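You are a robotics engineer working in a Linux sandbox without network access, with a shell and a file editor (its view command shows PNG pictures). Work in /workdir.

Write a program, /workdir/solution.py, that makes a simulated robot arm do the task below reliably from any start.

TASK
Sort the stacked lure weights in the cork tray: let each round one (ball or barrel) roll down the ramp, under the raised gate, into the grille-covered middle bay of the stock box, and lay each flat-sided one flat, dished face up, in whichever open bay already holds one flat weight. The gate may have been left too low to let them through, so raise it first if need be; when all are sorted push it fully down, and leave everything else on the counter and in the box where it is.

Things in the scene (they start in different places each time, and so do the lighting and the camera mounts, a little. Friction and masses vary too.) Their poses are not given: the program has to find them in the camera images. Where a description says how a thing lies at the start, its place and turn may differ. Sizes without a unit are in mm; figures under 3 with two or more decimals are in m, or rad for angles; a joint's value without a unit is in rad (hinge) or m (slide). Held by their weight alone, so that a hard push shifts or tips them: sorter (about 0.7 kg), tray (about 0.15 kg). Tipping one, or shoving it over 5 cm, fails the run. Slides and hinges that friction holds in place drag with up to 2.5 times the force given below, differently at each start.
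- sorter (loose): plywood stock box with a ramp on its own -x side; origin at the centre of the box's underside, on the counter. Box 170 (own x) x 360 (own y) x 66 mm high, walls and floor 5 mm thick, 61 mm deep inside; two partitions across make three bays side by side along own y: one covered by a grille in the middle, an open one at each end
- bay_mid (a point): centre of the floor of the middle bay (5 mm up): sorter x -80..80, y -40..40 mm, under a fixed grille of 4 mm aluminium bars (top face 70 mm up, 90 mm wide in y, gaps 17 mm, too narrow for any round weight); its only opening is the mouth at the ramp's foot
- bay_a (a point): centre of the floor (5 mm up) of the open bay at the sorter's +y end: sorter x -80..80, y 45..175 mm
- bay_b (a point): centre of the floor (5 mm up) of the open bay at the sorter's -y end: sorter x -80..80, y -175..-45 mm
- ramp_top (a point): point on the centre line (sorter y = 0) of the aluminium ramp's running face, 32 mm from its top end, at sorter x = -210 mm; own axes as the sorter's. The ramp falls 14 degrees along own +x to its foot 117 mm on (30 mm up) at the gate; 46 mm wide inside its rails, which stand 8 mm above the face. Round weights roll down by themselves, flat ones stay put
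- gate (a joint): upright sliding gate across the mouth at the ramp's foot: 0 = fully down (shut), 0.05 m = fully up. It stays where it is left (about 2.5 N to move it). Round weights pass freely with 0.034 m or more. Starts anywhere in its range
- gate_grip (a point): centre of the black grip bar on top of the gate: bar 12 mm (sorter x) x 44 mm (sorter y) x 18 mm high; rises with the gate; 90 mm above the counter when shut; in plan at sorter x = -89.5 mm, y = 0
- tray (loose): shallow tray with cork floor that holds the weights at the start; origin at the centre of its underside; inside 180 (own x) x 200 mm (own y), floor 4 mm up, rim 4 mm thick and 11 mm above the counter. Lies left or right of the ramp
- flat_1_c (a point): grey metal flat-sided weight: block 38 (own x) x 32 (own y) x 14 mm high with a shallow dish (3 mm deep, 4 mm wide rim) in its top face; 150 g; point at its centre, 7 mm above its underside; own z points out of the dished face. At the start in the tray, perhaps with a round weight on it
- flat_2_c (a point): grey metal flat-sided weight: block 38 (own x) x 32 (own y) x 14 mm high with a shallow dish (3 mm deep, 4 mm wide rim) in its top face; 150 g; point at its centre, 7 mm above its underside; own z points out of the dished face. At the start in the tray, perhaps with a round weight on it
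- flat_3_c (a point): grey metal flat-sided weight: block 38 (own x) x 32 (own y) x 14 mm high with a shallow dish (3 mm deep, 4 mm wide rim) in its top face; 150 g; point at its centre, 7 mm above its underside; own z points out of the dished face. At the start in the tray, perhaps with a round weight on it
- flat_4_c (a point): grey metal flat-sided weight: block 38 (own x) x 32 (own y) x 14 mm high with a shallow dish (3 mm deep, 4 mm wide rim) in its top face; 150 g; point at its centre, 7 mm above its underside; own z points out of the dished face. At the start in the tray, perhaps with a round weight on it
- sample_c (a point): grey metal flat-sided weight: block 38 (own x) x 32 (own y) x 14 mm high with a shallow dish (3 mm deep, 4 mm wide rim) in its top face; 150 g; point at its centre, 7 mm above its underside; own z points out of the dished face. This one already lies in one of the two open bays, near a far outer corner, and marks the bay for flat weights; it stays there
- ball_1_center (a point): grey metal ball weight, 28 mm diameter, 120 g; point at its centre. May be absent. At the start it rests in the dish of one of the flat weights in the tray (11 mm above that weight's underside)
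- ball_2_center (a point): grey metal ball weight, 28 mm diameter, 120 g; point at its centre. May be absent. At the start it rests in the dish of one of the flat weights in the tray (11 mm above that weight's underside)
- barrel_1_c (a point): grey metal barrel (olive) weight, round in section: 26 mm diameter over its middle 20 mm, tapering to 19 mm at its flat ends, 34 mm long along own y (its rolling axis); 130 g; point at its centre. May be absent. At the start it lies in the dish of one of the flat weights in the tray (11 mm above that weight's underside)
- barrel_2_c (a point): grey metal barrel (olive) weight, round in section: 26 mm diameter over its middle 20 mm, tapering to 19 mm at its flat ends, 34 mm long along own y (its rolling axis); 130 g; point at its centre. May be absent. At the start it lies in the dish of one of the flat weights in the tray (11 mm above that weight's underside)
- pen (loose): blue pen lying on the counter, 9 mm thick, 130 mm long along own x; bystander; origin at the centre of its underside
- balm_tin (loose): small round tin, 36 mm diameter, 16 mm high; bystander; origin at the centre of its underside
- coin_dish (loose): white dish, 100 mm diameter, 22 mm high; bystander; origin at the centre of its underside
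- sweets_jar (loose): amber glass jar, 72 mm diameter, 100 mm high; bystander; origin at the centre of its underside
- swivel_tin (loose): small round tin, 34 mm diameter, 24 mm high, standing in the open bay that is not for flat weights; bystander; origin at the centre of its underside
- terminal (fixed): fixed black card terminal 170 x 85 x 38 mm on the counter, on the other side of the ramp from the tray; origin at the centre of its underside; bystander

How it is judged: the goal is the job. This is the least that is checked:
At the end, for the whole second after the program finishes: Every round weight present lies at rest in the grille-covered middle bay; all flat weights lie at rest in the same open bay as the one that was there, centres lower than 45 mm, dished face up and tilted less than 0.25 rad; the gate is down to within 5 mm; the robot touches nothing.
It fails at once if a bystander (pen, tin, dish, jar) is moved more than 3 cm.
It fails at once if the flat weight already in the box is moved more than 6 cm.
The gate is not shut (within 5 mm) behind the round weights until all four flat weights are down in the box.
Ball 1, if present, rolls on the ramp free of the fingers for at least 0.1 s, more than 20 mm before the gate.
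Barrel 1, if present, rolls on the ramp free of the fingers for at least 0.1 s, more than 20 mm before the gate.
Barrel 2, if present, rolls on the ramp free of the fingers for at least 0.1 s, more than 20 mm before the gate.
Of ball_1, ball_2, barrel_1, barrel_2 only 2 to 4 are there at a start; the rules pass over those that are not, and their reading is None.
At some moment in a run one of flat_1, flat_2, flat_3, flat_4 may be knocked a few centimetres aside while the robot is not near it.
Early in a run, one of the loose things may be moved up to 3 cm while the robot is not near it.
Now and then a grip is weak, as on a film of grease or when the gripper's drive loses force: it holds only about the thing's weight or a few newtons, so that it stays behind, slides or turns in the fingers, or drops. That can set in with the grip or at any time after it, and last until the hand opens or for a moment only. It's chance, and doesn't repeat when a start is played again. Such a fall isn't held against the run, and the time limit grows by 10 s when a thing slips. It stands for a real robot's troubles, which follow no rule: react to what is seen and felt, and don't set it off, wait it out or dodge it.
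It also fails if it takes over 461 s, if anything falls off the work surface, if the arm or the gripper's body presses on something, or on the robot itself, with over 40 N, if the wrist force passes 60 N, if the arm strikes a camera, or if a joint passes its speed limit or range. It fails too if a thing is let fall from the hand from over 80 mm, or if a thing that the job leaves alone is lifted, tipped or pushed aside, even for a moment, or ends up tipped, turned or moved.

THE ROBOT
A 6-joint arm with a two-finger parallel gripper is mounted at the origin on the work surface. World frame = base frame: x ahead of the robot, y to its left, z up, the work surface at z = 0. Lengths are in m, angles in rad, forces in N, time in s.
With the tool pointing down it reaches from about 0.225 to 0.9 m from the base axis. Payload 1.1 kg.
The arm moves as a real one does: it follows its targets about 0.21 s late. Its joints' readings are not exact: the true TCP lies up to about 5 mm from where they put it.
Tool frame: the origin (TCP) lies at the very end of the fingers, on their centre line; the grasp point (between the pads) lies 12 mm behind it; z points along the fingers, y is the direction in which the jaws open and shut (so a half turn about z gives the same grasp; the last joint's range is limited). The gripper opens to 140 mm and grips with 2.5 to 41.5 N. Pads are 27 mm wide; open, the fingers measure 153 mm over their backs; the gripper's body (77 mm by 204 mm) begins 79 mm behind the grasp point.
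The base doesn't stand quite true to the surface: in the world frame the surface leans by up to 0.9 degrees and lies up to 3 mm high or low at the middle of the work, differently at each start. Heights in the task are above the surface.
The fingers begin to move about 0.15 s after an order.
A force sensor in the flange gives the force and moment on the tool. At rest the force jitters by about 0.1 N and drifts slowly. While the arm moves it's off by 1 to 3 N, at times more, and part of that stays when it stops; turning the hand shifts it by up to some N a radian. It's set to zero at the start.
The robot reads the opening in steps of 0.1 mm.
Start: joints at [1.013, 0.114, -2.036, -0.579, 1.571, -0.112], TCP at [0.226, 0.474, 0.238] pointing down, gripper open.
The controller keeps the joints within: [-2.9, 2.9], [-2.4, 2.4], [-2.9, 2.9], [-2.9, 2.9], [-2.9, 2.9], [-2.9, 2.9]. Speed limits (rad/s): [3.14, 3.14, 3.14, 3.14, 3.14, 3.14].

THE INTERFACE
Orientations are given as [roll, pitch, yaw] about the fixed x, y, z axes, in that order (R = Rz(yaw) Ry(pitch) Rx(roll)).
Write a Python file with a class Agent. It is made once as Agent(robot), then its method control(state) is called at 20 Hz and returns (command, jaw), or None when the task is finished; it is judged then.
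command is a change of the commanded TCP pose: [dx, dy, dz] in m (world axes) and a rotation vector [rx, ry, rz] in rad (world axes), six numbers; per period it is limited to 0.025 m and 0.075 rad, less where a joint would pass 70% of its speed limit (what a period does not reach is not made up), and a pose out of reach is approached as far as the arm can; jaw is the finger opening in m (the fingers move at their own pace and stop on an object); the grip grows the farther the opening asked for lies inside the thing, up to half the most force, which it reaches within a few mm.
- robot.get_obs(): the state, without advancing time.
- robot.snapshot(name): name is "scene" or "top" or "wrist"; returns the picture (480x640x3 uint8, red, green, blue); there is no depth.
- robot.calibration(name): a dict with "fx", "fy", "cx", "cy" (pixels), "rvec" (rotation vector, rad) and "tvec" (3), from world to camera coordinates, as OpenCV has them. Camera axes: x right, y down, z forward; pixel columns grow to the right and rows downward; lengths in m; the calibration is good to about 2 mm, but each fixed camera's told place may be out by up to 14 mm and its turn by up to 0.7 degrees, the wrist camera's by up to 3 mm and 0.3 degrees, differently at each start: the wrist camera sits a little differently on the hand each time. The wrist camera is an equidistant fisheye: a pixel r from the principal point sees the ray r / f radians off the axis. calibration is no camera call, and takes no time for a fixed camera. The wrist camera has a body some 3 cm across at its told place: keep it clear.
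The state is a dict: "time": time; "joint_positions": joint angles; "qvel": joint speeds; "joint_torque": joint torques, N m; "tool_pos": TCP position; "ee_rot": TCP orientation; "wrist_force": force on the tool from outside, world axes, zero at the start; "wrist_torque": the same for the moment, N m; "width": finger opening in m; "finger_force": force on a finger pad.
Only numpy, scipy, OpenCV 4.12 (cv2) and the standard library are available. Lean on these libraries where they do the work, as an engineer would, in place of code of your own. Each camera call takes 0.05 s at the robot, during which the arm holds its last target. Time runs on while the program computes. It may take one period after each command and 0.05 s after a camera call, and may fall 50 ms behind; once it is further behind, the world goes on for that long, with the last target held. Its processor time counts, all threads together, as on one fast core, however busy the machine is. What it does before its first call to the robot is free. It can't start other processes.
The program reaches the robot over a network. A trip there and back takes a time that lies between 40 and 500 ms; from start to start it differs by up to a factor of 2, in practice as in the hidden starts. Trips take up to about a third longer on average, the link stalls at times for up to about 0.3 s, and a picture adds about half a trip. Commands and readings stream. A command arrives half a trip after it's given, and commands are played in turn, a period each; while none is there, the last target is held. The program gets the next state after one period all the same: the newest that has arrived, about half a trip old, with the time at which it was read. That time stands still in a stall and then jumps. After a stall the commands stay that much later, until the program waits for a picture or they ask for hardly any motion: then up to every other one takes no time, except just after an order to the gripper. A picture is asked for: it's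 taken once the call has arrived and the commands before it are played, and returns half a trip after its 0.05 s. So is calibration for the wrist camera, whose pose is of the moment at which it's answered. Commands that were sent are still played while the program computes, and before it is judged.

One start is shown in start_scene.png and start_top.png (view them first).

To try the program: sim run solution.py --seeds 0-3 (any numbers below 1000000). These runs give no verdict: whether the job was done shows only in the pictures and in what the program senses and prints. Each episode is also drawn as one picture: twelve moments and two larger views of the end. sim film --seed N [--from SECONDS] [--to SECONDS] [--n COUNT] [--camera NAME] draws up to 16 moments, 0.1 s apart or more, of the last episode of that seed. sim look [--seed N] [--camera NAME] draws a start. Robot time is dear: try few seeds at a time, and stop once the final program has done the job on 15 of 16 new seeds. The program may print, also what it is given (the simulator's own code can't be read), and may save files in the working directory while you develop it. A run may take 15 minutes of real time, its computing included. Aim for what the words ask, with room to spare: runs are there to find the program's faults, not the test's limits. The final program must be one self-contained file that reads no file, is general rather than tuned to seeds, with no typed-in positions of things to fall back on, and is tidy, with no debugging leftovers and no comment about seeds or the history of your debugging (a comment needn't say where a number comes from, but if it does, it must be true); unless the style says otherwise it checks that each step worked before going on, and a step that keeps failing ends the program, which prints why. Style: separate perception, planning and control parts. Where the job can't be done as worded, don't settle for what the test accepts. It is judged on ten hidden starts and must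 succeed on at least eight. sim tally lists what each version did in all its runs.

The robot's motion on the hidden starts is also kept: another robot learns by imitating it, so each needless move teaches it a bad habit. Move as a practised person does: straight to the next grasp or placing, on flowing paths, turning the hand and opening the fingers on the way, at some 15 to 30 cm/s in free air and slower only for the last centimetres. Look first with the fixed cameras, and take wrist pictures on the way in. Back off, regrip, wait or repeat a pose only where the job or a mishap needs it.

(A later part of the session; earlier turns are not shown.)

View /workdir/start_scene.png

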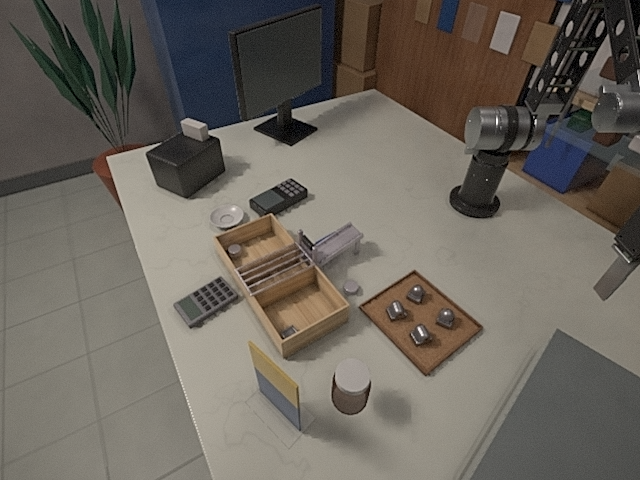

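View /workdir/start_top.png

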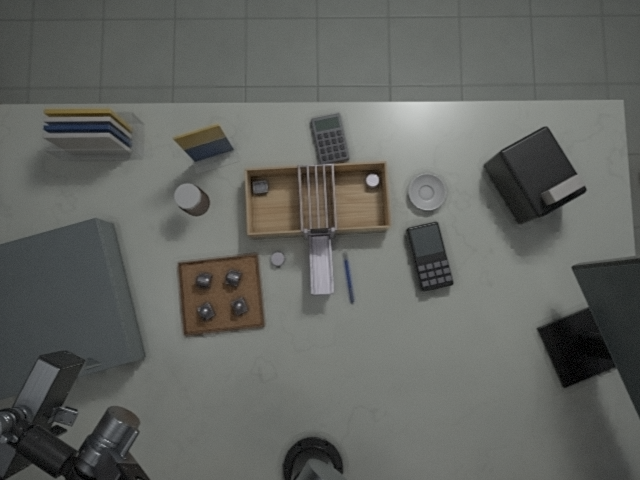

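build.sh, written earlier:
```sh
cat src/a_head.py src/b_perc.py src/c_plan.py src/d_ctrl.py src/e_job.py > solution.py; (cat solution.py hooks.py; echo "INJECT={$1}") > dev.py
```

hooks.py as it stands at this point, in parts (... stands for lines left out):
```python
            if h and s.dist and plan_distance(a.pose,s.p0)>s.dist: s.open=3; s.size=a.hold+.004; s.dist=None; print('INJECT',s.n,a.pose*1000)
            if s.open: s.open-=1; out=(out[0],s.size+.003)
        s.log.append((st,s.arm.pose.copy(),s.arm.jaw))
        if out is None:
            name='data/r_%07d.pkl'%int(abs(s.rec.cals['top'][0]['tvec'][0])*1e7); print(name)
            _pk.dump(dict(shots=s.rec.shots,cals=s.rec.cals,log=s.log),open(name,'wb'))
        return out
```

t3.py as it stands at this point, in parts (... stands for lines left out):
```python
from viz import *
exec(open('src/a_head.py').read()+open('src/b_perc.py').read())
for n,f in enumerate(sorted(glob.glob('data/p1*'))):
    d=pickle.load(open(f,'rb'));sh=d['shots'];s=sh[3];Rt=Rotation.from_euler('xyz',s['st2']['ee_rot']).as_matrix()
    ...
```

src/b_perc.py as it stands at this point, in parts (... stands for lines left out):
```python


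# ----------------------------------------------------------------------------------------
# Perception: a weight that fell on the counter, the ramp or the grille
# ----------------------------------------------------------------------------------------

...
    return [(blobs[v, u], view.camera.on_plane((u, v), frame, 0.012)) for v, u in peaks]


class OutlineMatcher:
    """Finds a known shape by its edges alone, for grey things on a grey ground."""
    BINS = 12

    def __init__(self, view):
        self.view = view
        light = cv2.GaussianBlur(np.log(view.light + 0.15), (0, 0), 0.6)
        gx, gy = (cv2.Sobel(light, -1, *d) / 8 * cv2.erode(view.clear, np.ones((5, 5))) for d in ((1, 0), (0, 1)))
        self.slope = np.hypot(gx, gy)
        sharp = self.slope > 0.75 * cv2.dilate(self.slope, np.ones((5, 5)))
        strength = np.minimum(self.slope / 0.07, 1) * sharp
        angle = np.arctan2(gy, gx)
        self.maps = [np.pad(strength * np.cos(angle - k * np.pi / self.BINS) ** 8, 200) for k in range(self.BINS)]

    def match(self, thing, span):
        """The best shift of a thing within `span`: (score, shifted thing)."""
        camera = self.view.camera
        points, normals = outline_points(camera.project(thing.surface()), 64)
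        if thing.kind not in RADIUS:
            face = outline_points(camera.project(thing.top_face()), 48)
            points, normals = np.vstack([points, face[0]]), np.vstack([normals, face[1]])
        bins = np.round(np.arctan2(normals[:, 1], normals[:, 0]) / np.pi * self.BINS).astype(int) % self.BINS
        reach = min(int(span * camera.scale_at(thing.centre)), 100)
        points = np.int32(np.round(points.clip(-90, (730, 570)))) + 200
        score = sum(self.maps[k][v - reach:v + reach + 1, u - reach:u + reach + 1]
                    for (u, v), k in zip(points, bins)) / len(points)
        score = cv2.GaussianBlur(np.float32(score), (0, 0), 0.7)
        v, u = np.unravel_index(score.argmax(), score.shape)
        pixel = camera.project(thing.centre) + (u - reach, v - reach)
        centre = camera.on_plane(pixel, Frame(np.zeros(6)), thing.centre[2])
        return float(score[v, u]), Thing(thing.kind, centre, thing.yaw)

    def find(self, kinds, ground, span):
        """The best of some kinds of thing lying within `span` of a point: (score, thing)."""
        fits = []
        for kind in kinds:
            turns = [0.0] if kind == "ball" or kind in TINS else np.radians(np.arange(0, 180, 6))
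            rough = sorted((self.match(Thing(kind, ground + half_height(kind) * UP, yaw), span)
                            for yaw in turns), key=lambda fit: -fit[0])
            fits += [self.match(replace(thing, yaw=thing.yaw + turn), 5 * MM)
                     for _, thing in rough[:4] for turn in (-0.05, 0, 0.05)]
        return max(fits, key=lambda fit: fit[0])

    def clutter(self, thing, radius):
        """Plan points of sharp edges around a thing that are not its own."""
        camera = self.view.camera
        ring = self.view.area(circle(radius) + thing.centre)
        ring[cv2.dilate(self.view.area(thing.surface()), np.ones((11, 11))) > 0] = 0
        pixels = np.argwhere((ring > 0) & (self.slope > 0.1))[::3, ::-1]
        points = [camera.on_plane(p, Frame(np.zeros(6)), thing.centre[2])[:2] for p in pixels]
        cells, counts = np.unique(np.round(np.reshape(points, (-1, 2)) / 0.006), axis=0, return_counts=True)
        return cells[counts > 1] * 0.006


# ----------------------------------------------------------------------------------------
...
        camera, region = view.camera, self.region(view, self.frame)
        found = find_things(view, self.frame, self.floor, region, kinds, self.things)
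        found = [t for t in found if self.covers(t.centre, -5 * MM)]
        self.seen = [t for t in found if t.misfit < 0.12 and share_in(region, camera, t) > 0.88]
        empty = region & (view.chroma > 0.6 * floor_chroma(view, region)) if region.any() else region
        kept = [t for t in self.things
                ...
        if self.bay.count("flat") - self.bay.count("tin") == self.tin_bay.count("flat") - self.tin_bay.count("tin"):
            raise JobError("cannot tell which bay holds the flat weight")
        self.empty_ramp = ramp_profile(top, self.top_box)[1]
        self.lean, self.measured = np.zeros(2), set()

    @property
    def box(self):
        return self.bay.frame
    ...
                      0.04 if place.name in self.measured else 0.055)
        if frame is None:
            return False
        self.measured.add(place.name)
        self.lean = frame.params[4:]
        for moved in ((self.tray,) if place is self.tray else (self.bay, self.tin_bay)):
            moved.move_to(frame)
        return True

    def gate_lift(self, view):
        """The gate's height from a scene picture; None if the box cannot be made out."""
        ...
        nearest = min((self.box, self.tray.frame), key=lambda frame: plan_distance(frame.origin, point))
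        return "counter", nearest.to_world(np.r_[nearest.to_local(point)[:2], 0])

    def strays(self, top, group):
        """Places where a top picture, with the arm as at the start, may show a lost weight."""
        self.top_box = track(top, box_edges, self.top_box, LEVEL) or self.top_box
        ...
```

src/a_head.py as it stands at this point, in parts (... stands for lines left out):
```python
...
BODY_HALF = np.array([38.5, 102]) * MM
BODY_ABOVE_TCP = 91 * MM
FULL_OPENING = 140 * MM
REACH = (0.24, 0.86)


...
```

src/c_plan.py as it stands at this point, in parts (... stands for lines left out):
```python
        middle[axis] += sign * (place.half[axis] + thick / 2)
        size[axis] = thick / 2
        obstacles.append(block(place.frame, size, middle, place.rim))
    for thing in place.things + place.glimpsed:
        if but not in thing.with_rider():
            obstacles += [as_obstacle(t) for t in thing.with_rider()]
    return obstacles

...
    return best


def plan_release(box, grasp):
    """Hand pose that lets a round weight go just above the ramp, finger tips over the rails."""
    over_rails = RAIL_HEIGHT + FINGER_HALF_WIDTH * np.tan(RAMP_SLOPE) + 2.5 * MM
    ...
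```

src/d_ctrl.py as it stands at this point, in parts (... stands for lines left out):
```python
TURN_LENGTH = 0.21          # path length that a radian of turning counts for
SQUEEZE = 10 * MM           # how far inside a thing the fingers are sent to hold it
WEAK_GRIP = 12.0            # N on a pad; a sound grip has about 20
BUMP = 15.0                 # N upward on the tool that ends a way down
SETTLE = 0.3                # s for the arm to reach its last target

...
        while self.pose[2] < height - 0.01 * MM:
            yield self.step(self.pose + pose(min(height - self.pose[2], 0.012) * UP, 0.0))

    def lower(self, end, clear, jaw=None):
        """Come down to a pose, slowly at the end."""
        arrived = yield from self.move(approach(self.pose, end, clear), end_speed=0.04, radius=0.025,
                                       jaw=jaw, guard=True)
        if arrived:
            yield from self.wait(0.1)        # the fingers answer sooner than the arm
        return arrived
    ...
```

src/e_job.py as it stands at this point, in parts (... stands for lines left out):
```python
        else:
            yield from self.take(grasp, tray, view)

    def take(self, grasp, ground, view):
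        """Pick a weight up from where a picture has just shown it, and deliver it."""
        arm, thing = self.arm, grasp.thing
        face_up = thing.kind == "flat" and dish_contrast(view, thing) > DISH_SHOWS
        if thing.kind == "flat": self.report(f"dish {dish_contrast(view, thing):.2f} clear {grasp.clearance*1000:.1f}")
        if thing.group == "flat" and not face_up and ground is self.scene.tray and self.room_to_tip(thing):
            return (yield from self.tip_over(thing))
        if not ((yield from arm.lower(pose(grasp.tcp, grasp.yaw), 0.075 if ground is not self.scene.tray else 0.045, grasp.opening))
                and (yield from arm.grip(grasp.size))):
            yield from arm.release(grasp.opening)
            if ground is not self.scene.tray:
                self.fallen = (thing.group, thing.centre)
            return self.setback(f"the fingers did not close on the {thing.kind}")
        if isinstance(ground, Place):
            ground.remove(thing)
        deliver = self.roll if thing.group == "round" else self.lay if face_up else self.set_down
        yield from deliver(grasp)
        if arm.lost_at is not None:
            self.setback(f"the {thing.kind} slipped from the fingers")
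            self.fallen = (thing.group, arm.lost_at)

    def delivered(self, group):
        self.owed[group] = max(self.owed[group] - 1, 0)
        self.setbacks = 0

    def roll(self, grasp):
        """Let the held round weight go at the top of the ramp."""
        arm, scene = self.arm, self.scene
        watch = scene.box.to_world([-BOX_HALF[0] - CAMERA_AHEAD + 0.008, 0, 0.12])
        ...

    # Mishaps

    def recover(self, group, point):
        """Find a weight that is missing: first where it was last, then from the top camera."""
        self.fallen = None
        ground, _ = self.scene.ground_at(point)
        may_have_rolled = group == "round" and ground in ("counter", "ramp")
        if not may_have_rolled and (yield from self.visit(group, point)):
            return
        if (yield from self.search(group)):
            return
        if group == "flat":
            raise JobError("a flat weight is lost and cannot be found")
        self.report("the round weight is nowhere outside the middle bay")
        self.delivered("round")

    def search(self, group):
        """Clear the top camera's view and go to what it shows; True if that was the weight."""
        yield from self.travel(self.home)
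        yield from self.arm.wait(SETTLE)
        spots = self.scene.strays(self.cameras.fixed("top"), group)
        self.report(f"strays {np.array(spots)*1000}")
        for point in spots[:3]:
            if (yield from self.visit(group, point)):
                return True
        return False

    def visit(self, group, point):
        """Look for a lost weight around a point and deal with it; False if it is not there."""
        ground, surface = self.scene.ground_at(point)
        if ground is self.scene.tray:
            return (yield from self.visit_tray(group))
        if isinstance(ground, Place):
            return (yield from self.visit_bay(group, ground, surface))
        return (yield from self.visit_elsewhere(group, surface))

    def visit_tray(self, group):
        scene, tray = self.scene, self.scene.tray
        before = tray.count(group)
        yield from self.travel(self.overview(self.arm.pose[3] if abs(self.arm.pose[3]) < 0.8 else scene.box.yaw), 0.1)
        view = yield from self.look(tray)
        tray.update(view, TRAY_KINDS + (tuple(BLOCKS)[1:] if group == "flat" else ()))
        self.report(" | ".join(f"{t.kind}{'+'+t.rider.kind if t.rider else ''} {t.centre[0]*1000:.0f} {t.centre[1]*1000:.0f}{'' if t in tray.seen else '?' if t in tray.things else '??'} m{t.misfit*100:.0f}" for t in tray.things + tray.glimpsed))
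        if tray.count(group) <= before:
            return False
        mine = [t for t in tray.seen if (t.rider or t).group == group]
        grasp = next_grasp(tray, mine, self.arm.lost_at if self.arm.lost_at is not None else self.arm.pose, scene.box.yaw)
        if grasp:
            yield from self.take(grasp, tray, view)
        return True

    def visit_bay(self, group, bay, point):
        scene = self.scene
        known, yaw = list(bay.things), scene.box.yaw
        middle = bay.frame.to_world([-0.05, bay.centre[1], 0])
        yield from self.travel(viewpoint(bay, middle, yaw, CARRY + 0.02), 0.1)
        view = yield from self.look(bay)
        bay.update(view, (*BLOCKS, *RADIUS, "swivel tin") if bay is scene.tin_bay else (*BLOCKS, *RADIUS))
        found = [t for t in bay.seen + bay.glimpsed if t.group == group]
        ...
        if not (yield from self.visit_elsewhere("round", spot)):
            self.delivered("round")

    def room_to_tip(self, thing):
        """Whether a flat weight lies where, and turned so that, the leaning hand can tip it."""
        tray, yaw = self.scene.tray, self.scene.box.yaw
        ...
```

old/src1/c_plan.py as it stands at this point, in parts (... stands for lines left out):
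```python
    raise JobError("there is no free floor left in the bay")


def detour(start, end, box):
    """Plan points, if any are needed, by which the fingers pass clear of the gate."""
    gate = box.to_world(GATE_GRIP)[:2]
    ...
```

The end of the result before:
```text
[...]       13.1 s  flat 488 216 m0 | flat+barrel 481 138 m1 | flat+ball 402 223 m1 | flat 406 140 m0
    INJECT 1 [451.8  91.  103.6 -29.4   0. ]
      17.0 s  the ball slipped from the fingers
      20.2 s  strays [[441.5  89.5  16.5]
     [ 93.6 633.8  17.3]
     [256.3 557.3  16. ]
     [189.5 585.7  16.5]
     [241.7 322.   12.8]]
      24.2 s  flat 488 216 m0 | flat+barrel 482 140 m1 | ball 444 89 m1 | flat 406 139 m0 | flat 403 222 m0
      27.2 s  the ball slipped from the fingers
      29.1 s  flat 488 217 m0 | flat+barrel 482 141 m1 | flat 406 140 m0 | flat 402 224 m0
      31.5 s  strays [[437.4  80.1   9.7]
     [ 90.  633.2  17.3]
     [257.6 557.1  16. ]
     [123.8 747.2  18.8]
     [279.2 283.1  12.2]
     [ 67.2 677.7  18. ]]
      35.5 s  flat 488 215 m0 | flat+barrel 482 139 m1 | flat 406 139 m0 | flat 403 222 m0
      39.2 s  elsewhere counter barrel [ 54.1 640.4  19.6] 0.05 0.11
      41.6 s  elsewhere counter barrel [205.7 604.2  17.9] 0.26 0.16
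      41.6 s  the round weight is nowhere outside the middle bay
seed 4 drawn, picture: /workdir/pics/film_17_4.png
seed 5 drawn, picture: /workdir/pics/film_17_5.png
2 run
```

```bash
cd /workdir; ls data; cat >> hooks.py <<'E'
E
python3 - <<'E'
s=open('/workdir/hooks.py').read()
s=s.replace("        if out is None:\n","        if out is None or (len(s.rec.shots)>s.saved and DUMP):\n            s.saved=len(s.rec.shots)\n").replace("; print(name)","\n            if out is None: print(name)").replace("s.log=[];","s.log=[]; s.saved=0;")
s=s.replace("_A=Agent","_A=Agent\nDUMP=False")
open('/workdir/hooks.py','w').write(s)
E
sim film --seed 4 --from 8 --to 50 --n 12 --camera top; sim film --seed 5 --from 16 --to 36 --n 12 --camera wrist
```

```text
p0_21937.pkl
p0_264565.pkl
p1_21937.pkl
p1_264565.pkl
r_0053555.pkl
r_0259248.pkl
r_0479422.pkl
v1
picture: /workdir/pics/part_0_4.png
picture: /workdir/pics/part_1_5.png
```

View /workdir/pics/part_0_4.png

View /workdir/pics/part_1_5.png

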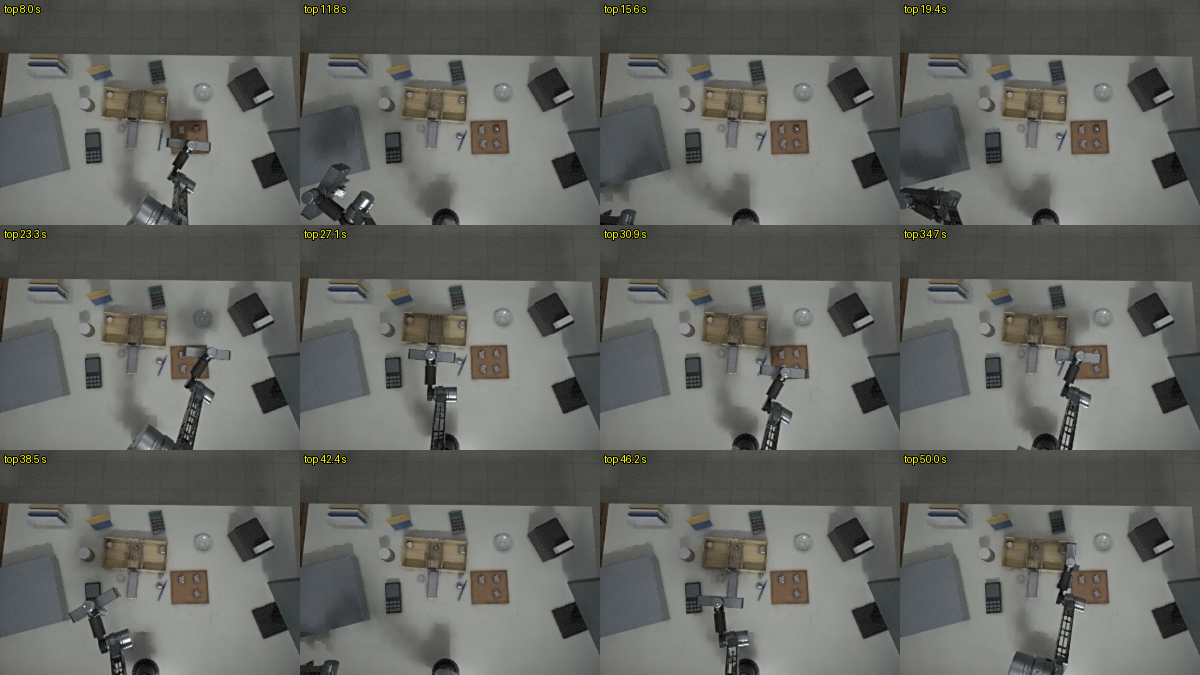

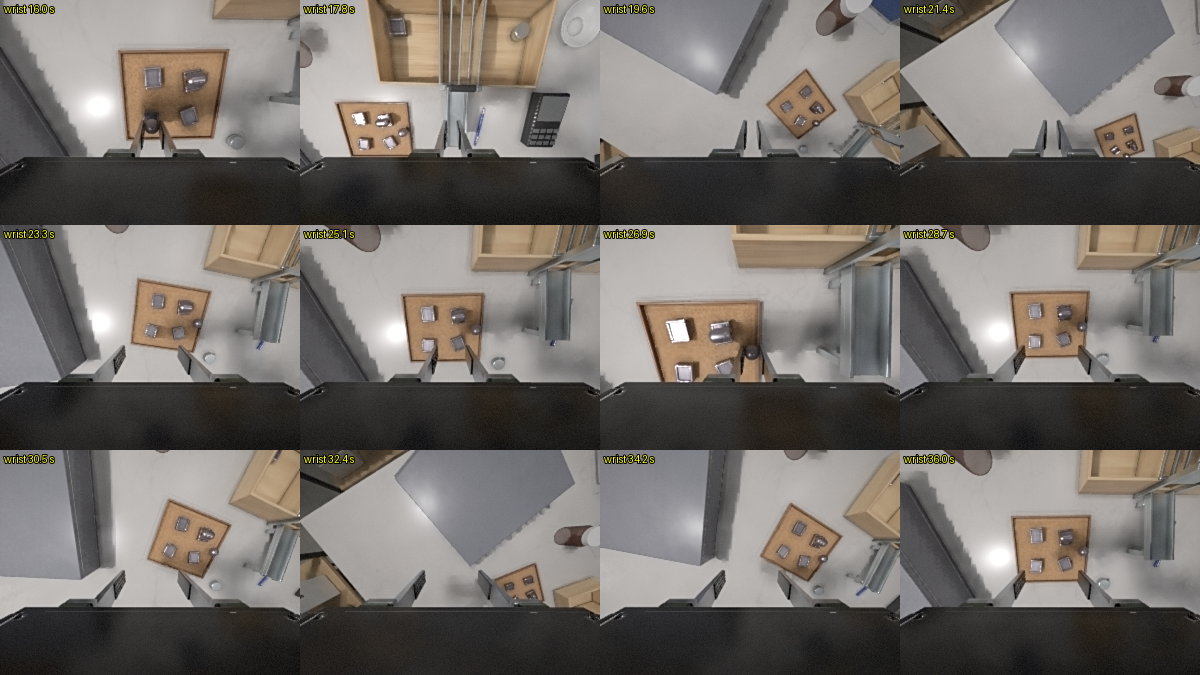

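```bash
cd /workdir; python3 - <<'E'
s=open('src/b_perc.py').read()
a=s.index("class OutlineMatcher");b=s.index("    def clutter(")
s=s[:a]+'''class OutlineMatcher:
    """Finds a known shape by its edges alone, whatever ground it lies on."""
    BINS, BORDER = 12, 200

    def __init__(self, view, known):
        self.view = view
        usable = cv2.erode(view.clear, np.ones((5, 5)))
        for thing in known:
            usable[cv2.dilate(view.area(thing.surface()), np.ones((3, 3))) > 0] = 0
        slopes = []
        for channel, full in ((np.log(view.light + 0.15), 0.06), (view.chroma, 0.035)):
            channel = cv2.GaussianBlur(channel, (0, 0), 0.5) / full
            slopes.append((cv2.Sobel(channel, -1, 1, 0) + 1j * cv2.Sobel(channel, -1, 0, 1)) / 8 * usable)
        slope = np.where(np.abs(slopes[0]) > np.abs(slopes[1]), *slopes)
        self.slope, angle = np.float32(np.abs(slope)), np.float32(np.angle(slope))
        strength = np.minimum(self.slope, 1) * (self.slope > 0.7 * cv2.dilate(self.slope, np.ones((3, 3))))
        self.maps = [np.pad(strength * np.maximum(np.cos(2 * angle - 2 * np.pi * k / self.BINS), 0) ** 3, self.BORDER)
                     for k in range(self.BINS)]

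    def match(self, thing, span):
        """The best shift of a thing within `span`: (score, shifted thing).

        The score weighs in the worst supported side, so that long straight edges do not pass.
        """
        camera = self.view.camera
        points, normals = outline_points(camera.project(thing.surface()), 64)
        if thing.kind not in RADIUS:
            face = outline_points(camera.project(thing.top_face()), 48)
            points, normals = np.vstack([points, face[0]]), np.vstack([normals, face[1]])
        angles = np.arctan2(normals[:, 1], normals[:, 0])
        bins = np.round(angles / np.pi * self.BINS).astype(int) % self.BINS
        middle, ahead = camera.project([thing.centre, thing.centre + MM * turn_z(thing.yaw)[:, 0]])
        quarters = np.round((angles - np.arctan2(*(ahead - middle)[::-1])) / (np.pi / 2)).astype(int) % 4
        reach = min(int(span * camera.scale_at(thing.centre)), 100)
        points = np.int32(np.round(points.clip(-90, (730, 570)))) + self.BORDER
        sums = np.zeros((4, 2 * reach + 1, 2 * reach + 1), np.float32)
        for (u, v), k, quarter in zip(points, bins, quarters):
            sums[quarter] += self.maps[k][v - reach:v + reach + 1, u - reach:u + reach + 1]
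        worst = (sums / np.maximum(np.bincount(quarters, minlength=4), 1)[:, None, None]).min(0)
        score = cv2.GaussianBlur(np.float32(0.6 * sums.sum(0) / len(points) + 0.4 * worst), (0, 0), 0.6)
        v, u = np.unravel_index(score.argmax(), score.shape)
        centre = camera.on_plane(middle + (u - reach, v - reach), Frame(np.zeros(6)), thing.centre[2])
        return float(score[v, u]), Thing(thing.kind, centre, thing.yaw)

    def find(self, kind, surface, span):
        """Likely poses of a thing that lies within `span` of a point: (score, thing) each."""
        turns = [0.0] if kind == "ball" or kind in TINS else np.radians(np.arange(0, 180, 9))
        rough = sorted((self.match(Thing(kind, surface + half_height(kind) * UP, yaw), span) for yaw in turns),
                       key=lambda fit: -fit[0])
        return [self.match(replace(thing, yaw=thing.yaw + turn), 5 * MM)
                for _, thing in rough[:4] for turn in (-0.06, 0, 0.06)]

'''+s[b:]
s=s.replace("(self.slope > 0.1))","(self.slope > 1.5))")
s=s.replace("""        self.seen = [t for t in found if t.misfit < 0.12 and share_in(region, camera, t) > 0.88]""",
"""        self.seen = [t for t in found if t.misfit < 0.12 and share_in(view.clear, camera, t) > 0.88
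                     and share_in(region, camera, t) > 0.75]""")
s=s.replace("""        self.measured.add(place.name)
        self.lean = frame.params[4:]
        for moved in ((self.tray,) if place is self.tray else (self.bay, self.tin_bay)):
            moved.move_to(frame)
        return True
""","""        old = place.frame
        for other in (self.tray, self.bay, self.tin_bay):
            if other.name == place.name:
                other.move_to(frame)
            elif not self.measured:      # the top camera's error is much the same for both
                origin = other.frame.origin + frame.origin - old.origin
                origin[2] = frame.to_world(old.to_local(other.frame.origin))[2]
                other.move_to(Frame(np.r_[origin, other.frame.yaw, frame.params[4:]]))
        self.measured.add(place.name)
        self.lean = frame.params[4:]
        return True
""")
a=s.index("    def strays(")
s=s[:a]+'''    def find_fallen(self, view, group, point):
        """A weight of a group that has newly come to lie near a point: (thing, ground) or None."""
        shapes = tuple(BLOCKS if group == "flat" else RADIUS)
        for place in (self.tray, self.bay, self.tin_bay):
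            if place.covers(point, 0.04) and self.locate(view, place):
                known, count = [t for thing in place.things for t in thing.with_rider()], place.count(group)
                usual = TRAY_KINDS if place is self.tray else ("flat",) if place is self.bay else ("swivel tin",)
                place.update(view, tuple(dict.fromkeys(usual + shapes)))
                mine = [t.rider or t for t in place.seen if (t.rider or t).group == group]
                if mine and place.count(group) > count:
                    return max(mine, key=lambda t: min((np.linalg.norm(t.centre - k.centre) for k in known), default=0)), place
        matcher = OutlineMatcher(view, [t for place in (self.tray, self.bay, self.tin_bay)
                                        for thing in place.things for t in thing.with_rider()])
        grounds = dict(self.ground_at(point + step) for r in (0.05, 0.025) for step in circle(r, count=8))
        fits = []
        for ground, surface in grounds.items():
            for kind in (*shapes, "balm tin"):
                for score, thing in matcher.find(kind, np.r_[point[:2], surface[2]], 0.06):
                    under, below = self.ground_at(thing.centre)
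                    if under == ground:
                        thing.centre[2] = below[2] + half_height(kind)
                        fits.append((*matcher.match(thing, 8 * MM), ground))
        tins = [thing for score, thing, _ in fits if thing.group == "tin" and score > 0.6]
        fits = [fit for fit in fits if fit[1].group == group
                and all(plan_distance(fit[1].centre, tin.centre) > 0.02 for tin in tins)]
        score, thing, ground = max(fits, key=lambda fit: fit[0], default=(0, None, None))
        print("MATCH", score, thing, getattr(ground, "name", ground), tins[:1])
        if score < 0.45:
            return None
        self.clutter = matcher.clutter(thing, 0.045) if ground == "counter" else []
        return thing, ground

    def strays(self, top, group):
        """Places near the ways the weights are carried where a top picture may show a lost one.

        The arm must be where it was in the first picture.
        """
        self.top_box = track(top, box_edges, self.top_box, LEVEL) or self.top_box
        self.top_tray = track(top, tray_edges, self.top_tray, LEVEL) or self.top_tray
        spots = []
        for place, frame in ((self.tray, self.top_tray), (self.bay, self.top_box), (self.tin_bay, self.top_box)):
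            known = [t for thing in place.things for t in thing.with_rider()]
            for thing in find_things(top, frame, place.floor, place.region(top, frame), ("flat", "ball")):
                point = place.frame.to_world(frame.to_local(thing.centre))
                if all(plan_distance(point, t.centre) > 20 * MM for t in known):
                    spots.append((1.0, point))
        start = self.tray.frame.origin
        ends = self.box.to_world([(RAMP_TOP_X, 0, 0), (0, BAY_Y, 0), (0, -BAY_Y, 0)])
        ways = np.vstack([np.linspace(start, start + 1.25 * (end - start), 30) for end in ends])
        for strength, local in changed_spots(top, self.reference, self.top_box):
            point = self.box.to_world(local)
            ground, _ = self.ground_at(point)
            if ((ground in ("counter", "ramp") or (ground == "grille" and group == "flat"))
                    and np.hypot(*(ways - point)[:, :2].T).min() < 0.125 and np.hypot(*point[:2]) > MIN_REACH):
                spots.append((strength, point))
        return [point for _, point in sorted(spots, key=lambda spot: -spot[0])]

'''
s=s.replace("        self.lean, self.measured = np.zeros(2), set()\n","        self.lean, self.measured = np.zeros(2), set()\n        self.clutter = []        # plan points of other things around a weight on the counter\n")
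s=s.replace("# Perception: a weight that fell on the counter, the ramp or the grille","# Perception: a weight that has fallen")
open('src/b_perc.py','w').write(s)
s=open('src/a_head.py').read()
s=s.replace("REACH = (0.24, 0.86)","MIN_REACH = 0.26")
open('src/a_head.py','w').write(s)

s=open('src/c_plan.py').read()
s=s.replace("""    for thing in place.things + place.glimpsed:
        if but not in thing.with_rider():
""","""    for thing in place.things + place.glimpsed:
        if but is None or plan_distance(thing.centre, but.centre) > 12 * MM:
""")
s=s.replace('''def plan_release(''','''def plan_fallen_grasp(scene, thing, ground):
    """A grasp for a weight wherever it fell; None if the box or the tray is in the way."""
    yaw = scene.box.yaw
    fixed = (obstacles_in(ground, thing) + [gate_obstacle(scene.box)] if isinstance(ground, Place)
             else fixtures(scene, ground))
    floor = thing.centre[2] - half_height(thing.kind)
    for height in (0.04, 0.01):      # of the clutter: if it cannot be got round, it may be low
        clutter = [(placed((MM, MM), p, 0), floor + height) for p in scene.clutter if ground == "counter"]
        grasp = plan_grasp(thing, fixed + clutter, yaw)
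        if grasp.clearance > MM:
            return grasp
    if hand_clearance(grasp.tcp, grasp.yaw, grasp.size, grasp.opening, fixed) < -MM:
        grasp = plan_grasp(thing, fixed, yaw)
        return grasp if grasp.clearance > -2 * MM else None
    return grasp


def plan_release(''')
open('src/c_plan.py','w').write(s)

s=open('src/d_ctrl.py').read()
s=s.replace('''    def lower(self, end, clear, jaw=None):
        """Come down to a pose, slowly at the end."""
        arrived = yield from self.move(approach(self.pose, end, clear), end_speed=0.04, radius=0.025,
                                       jaw=jaw, guard=True)
        if arrived:''','''    def lower(self, end, clear, jaw=None, feel=0.0):
        """Come down to a pose, slowly at the end; feeling the way over the last `feel` of it."""
        arrived = yield from self.move(approach(self.pose, end + pose(feel * UP, 0.0), clear - feel),
                                       end_speed=0.04, radius=0.025, jaw=jaw, guard=True)
        if arrived and feel:
            arrived = yield from self.move([end], speed=0.012, guard=True)
        if arrived:''')
s=s.replace("BUMP = 15.0 ","BUMP = 10.0 ")
open('src/d_ctrl.py','w').write(s)

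s=open('src/e_job.py').read()
a=s.index("    def take(");b=s.index("    def delivered")
s=s[:a]+'''    def take(self, grasp, ground, view):
        """Pick a weight up from where a picture has just shown it, and deliver it."""
        arm, thing, tray = self.arm, grasp.thing, self.scene.tray
        face_up = thing.kind == "flat" and dish_contrast(view, thing) > DISH_SHOWS
        if thing.kind == "flat": self.report(f"dish {dish_contrast(view, thing):.2f} clear {grasp.clearance*1000:.1f}")
        if thing.group == "flat" and not face_up and ground is tray and self.room_to_tip(thing):
            return (yield from self.tip_over(thing))
        listed = any(thing in t.with_rider() for t in tray.things)
        feel = 0.0 if listed and grasp.clearance > MM else 0.02
        clear = 0.045 if listed else 0.085
        if not ((yield from arm.lower(pose(grasp.tcp, grasp.yaw), clear, grasp.opening, feel))
                and (yield from arm.grip(grasp.size))):
            yield from arm.release(grasp.opening)
            if not listed:
                self.fallen = (thing.group, thing.centre)
        else:
            listed = False
        if isinstance(ground, Place) and not listed:
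            ground.remove(thing)
        if arm.hold is None:
            return self.setback(f"the fingers did not close on the {thing.kind}")
        yield from (self.roll if thing.group == "round" else self.lay if face_up else self.set_down)(grasp)
        if arm.lost_at is not None:
            self.setback(f"the {thing.kind} slipped from the fingers")
            self.fallen = (thing.group, arm.lost_at)

'''+s[b:]
a=s.index("    def recover(");b=s.index("    def room_to_tip")
s=s[:a]+'''    def recover(self, group, point):
        """Find a weight that is missing: first where it was last, then with the top camera."""
        self.fallen = None
        if (yield from self.visit(group, point)):
            return
        yield from self.travel(self.home, FULL_OPENING)
        yield from self.arm.wait(SETTLE)
        spots = self.scene.strays(self.cameras.fixed("top"), group)
        self.report(f"strays {np.array(spots)*1000}")
        for spot in spots[:3]:
            if (yield from self.visit(group, spot)):
                return
        if group == "flat":
            raise JobError("a flat weight is lost and cannot be found")
        self.report("the round weight is nowhere to be seen, so it is taken to have rolled in")
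        self.delivered("round")

    def visit(self, group, point):
        """Look for a lost weight around a point and deal with it; False if it is not there."""
        scene = self.scene
        yield from self.travel(plan_search_view(scene, point), 0.11)
        view = yield from self.look()
        found = scene.find_fallen(view, group, point)
        if found is None:
            return False
        thing, ground = found
        self.report(f"found {thing} {getattr(ground,'name',ground)}")
        if isinstance(ground, Place) and ground is not scene.tray and thing.kind == "flat":
            own = as_obstacle(thing)[0]
            if any(gap(own, as_obstacle(t)[0]) < -2 * MM for t in ground.things if t is not thing):
                thing.centre = thing.centre + FLAT_HALF[2] * UP      # it rests on another one
            elif (ground is scene.bay and thing in ground.seen and thing.misfit < 0.03
                  and dish_contrast(view, thing) > DISH_SHOWS):
                self.report("it fell into its bay and lies as it should")
                self.delivered("flat")
                return True
        grasp = plan_fallen_grasp(scene, thing, ground)
        if grasp is None:
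            raise JobError(f"the {thing.kind} lies where the fingers cannot get at it")
        yield from self.take(grasp, ground, view)
        return True

    def clear_ramp(self, spot):
        """Free a round weight that did not roll in: raise the gate, or let it roll again."""
        lift = self.scene.gate_lift(self.cameras.fixed("scene"))
        if lift is None or lift < GATE_ENOUGH:
            yield from self.raise_gate()
            self.ramp_unchecked = self.gate_unchecked
            if self.gate_unchecked:
                return
        self.owed["round"] += 1
        if not (yield from self.visit("round", spot)):
            self.delivered("round")

'''+s[b:]
open('src/e_job.py','w').write(s)
s=open('src/c_plan.py').read()
s=s.replace('''def detour(''','''def plan_search_view(scene, point):
    """Hand pose from which the wrist camera sees what fell near a point, past the fingers."""
    box, yaw = scene.box, scene.box.yaw
    ground, surface = scene.ground_at(point)
    if ground in (scene.bay, scene.tin_bay):
        hand = viewpoint(ground, surface - 0.045 * turn_z(yaw)[:, 0], yaw, 0.12)
    else:
        hand = pose(surface - 0.05 * turn_z(yaw)[:, 0], yaw)
        hand[2] = max(surface[2] + 0.06, box.origin[2] + 0.115)
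    if plan_distance(hand, box.to_world(GATE_GRIP)) < GATE_KEEP_OUT + 0.02:
        hand[2] = box.origin[2] + OVER_GATE
    return hand


def detour(''')
s=s.replace("< 0.055\n","< 0.055\n")
open('src/c_plan.py','w').write(s)

s=open('hooks.py').read()
s=s[:s.index("        if out is None or")]+'''        if out is None or len(s.rec.shots)>s.saved:
            name='data/r_%07d.pkl'%int(abs(s.rec.cals['top'][0]['tvec'][0])*1e7)
            with open(name,'ab' if s.saved else 'wb') as f: _pk.dump(dict(shots=s.rec.shots[s.saved:],cals=s.rec.cals,log=s.log[s.nlog:]),f)
            if not s.saved: print(name)
            s.saved=len(s.rec.shots); s.nlog=len(s.log)
        return out
'''
s=s.replace("s.saved=0;","s.saved=0; s.nlog=0;")
open('hooks.py','w').write(s)
s=open('viz.py').read()
s+='''
def load(f):
    d=dict(shots=[],log=[])
    with open(f,'rb') as h:
        while True:
            try: x=pickle.load(h)
            except EOFError: return d
            d['shots']+=x['shots'];d['log']+=x['log'];d['cals']=x['cals']
'''
open('viz.py','w').write(s)
E
sed -i "s/pickle.load(open(\([^,]*\),'rb'))/load(\1)/" lg.py pick.py shots.py rp.py
sh build.sh "1:.16, 4:.14, 6:.2"; sim run dev.py --seeds 4,5 > o.txt; cat o.txt
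```

```text
seed 4: ran (54.78 s, 2.59 s of it while the program computed)
  peaks (forces smoothed over 0.04 s; joint_speed as a share of its limit): {'wrist_N': 6.32, 'joint_speed': 0.23}
  printed:
       0.0 s  gate 0.047
    data/r_0146214.pkl
       5.4 s  tray [ 458.7 -238.     2.2   46.3    0.    14.3] moved [ 6.5 -5.2  2.2 19.6]
       5.4 s  flat+ball 506 -277 m1 | flat 498 -193 m0 | flat 423 -277 m0 | flat+barrel 421 -201 m2
    INJECT 1 [454.4 -40.3 112.6 -80.8   0. ]
       9.0 s  the barrel slipped from the fingers
    MATCH 0.23962590098381042 Thing(kind='ball', centre=array([ 0.5, -0. ,  0. ]), yaw=0.06, rider=None, misfit=0.0) counter []
      13.6 s  strays [[471.8  -1.3  14.1]]
    MATCH 0.24951393902301788 Thing(kind='ball', centre=array([ 0.5, -0. ,  0. ]), yaw=0.06, rider=None, misfit=0.0) counter []
      17.5 s  the round weight is nowhere to be seen, so it is taken to have rolled in
      19.9 s  flat+ball 506 -277 m1 | flat 497 -193 m0 | flat 423 -277 m1 | flat 420 -201? m2
      27.7 s  ramp -0.02 0.01
      28.7 s  flat 506 -276 m0 | flat 498 -193 m0 | flat 423 -276 m0 | flat 420 -200 m0
      28.7 s  dish 0.44 clear 21.5
      32.8 s  bay [  43.2 -146.7] m0
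      37.2 s  flat 506 -278 m0 | flat 497 -194 m0 | flat 422 -277? m0
      37.2 s  dish 0.88 clear 27.2
    INJECT 4 [575.  -64.5  99.8 -24.3   0. ]
      41.3 s  bay [ 55.7 -78.2] m0 | [  43.2 -146.7] m0 | [ -50.4 -143.4] m0
      41.3 s  the flat slipped from the fingers
    MATCH 0.24670784175395966 Thing(kind='flat on its side', centre=array([0.5, 0. , 0. ]), yaw=np.float64(1.5107963267948965), rider=None, misfit=0.0) bay []
      46.3 s  strays [[470.   -2.1  14. ]
     [683.4  60.2  10.5]]
    MATCH 0.19032986462116241 Thing(kind='flat on its side', centre=array([ 0.5, -0.1,  0. ]), yaw=np.float64(2.9845130209103035), rider=None, misfit=0.0) counter []
    MATCH 0.44126805663108826 Thing(kind='flat on its end', centre=array([0.7, 0.1, 0.1]), yaw=np.float64(-0.06), rider=None, misfit=0.0) grille []
    Stopped: a flat weight is lost and cannot be found
seed 5: ran (81.89 s, 4.36 s of it while the program computed)
  peaks (forces smoothed over 0.04 s; joint_speed as a share of its limit): {'wrist_N': 6.87, 'joint_speed': 0.4}
  printed:
       0.0 s  gate 0.014000000000000002
    data/r_0197013.pkl
       6.0 s  gate 0.012
      11.2 s  gate now 0.039
      12.7 s  tray [442.4 177.6  -0.3 -13.3  13.6   2.5] moved [-4.1 -0.8  1.3 29.5]
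      12.7 s  flat 488 216 m0 | flat+barrel 481 138 m1 | flat+ball 402 223 m1 | flat 406 140 m0
    INJECT 1 [461.4  65.8 105.4 -29.3   0. ]
      16.8 s  the ball slipped from the fingers
    MATCH 0.2013692706823349 Thing(kind='barrel', centre=array([0.5, 0.1, 0. ]), yaw=np.float64(1.5707963267948966), rider=None, misfit=0.0) tray []
      21.6 s  strays []
      21.6 s  the round weight is nowhere to be seen, so it is taken to have rolled in
      25.8 s  flat 489 216 m0 | flat+barrel 481 138 m1 | flat 403 223 m0 | flat 407 139 m0
      33.0 s  ramp -0.07 0.12
      34.6 s  flat 488 217 m0 | flat 481 139 m0 | flat 402 223 m0 | flat 406 140 m0
      34.6 s  dish 0.23 clear 29.9
      39.0 s  bay [ 47.1 147.1] m1
      44.0 s  flat 487 217 m0 | flat 402 223 m0 | flat 405 140? m0
      44.0 s  dish 0.33 clear 29.1
    INJECT 4 [571.9 105.1  96.1  16.2   0. ]
      47.7 s  the flat slipped from the fingers
    MATCH 0.4508066475391388 Thing(kind='flat', centre=array([0.6, 0.1, 0. ]), yaw=np.float64(2.9845130209103035), rider=None, misfit=0.0) counter []
      49.6 s  found Thing(kind='flat', centre=array([0.6, 0.1, 0. ]), yaw=np.float64(2.9845130209103035), rider=None, misfit=0.0) counter
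      49.6 s  dish 0.43 clear 2.3
      56.3 s  bay [670.4 -77.3  -4.4 -26.4  15.5   5.7] moved [ 2.4 -2.   0.4  1.9]
      56.3 s  bay [55.6 79.3] m0 | [ 46.9 147.1] m1
      61.0 s  flat 401 224 m0 | flat 423 100 m0
      61.0 s  dish 0.30 clear 48.8
    INJECT 6 [613.7  13.9  96.9  23.5   0. ]
      65.7 s  bay [55.3 79.4] m0 | [17.2 79.1] m0 | [  2.2 111. ] m1 | [ 46.9 147.1] m1
      65.7 s  the flat slipped from the fingers
    MATCH 0.3406156599521637 Thing(kind='flat on its side', centre=array([0.6, 0. , 0. ]), yaw=np.float64(1.5707963267948966), rider=None, misfit=0.0) bay []
      71.5 s  strays [[ 734.3 -109.     7. ]
     [ 592.3  -78.6    8.2]]
    MATCH 0.3346022367477417 Thing(kind='flat on its end', centre=array([ 0.7, -0.1,  0.1]), yaw=np.float64(-0.06), rider=None, misfit=0.0) grille []
    MATCH 0.4496181905269623 Thing(kind='flat on its side', centre=array([ 0.6, -0.1,  0.1]), yaw=np.float64(0.0), rider=None, misfit=0.0) grille []
    Stopped: a flat weight is lost and cannot be found
seed 4 drawn, picture: /workdir/pics/film_19_4.png
seed 5 drawn, picture: /workdir/pics/film_19_5.png
2 run
```

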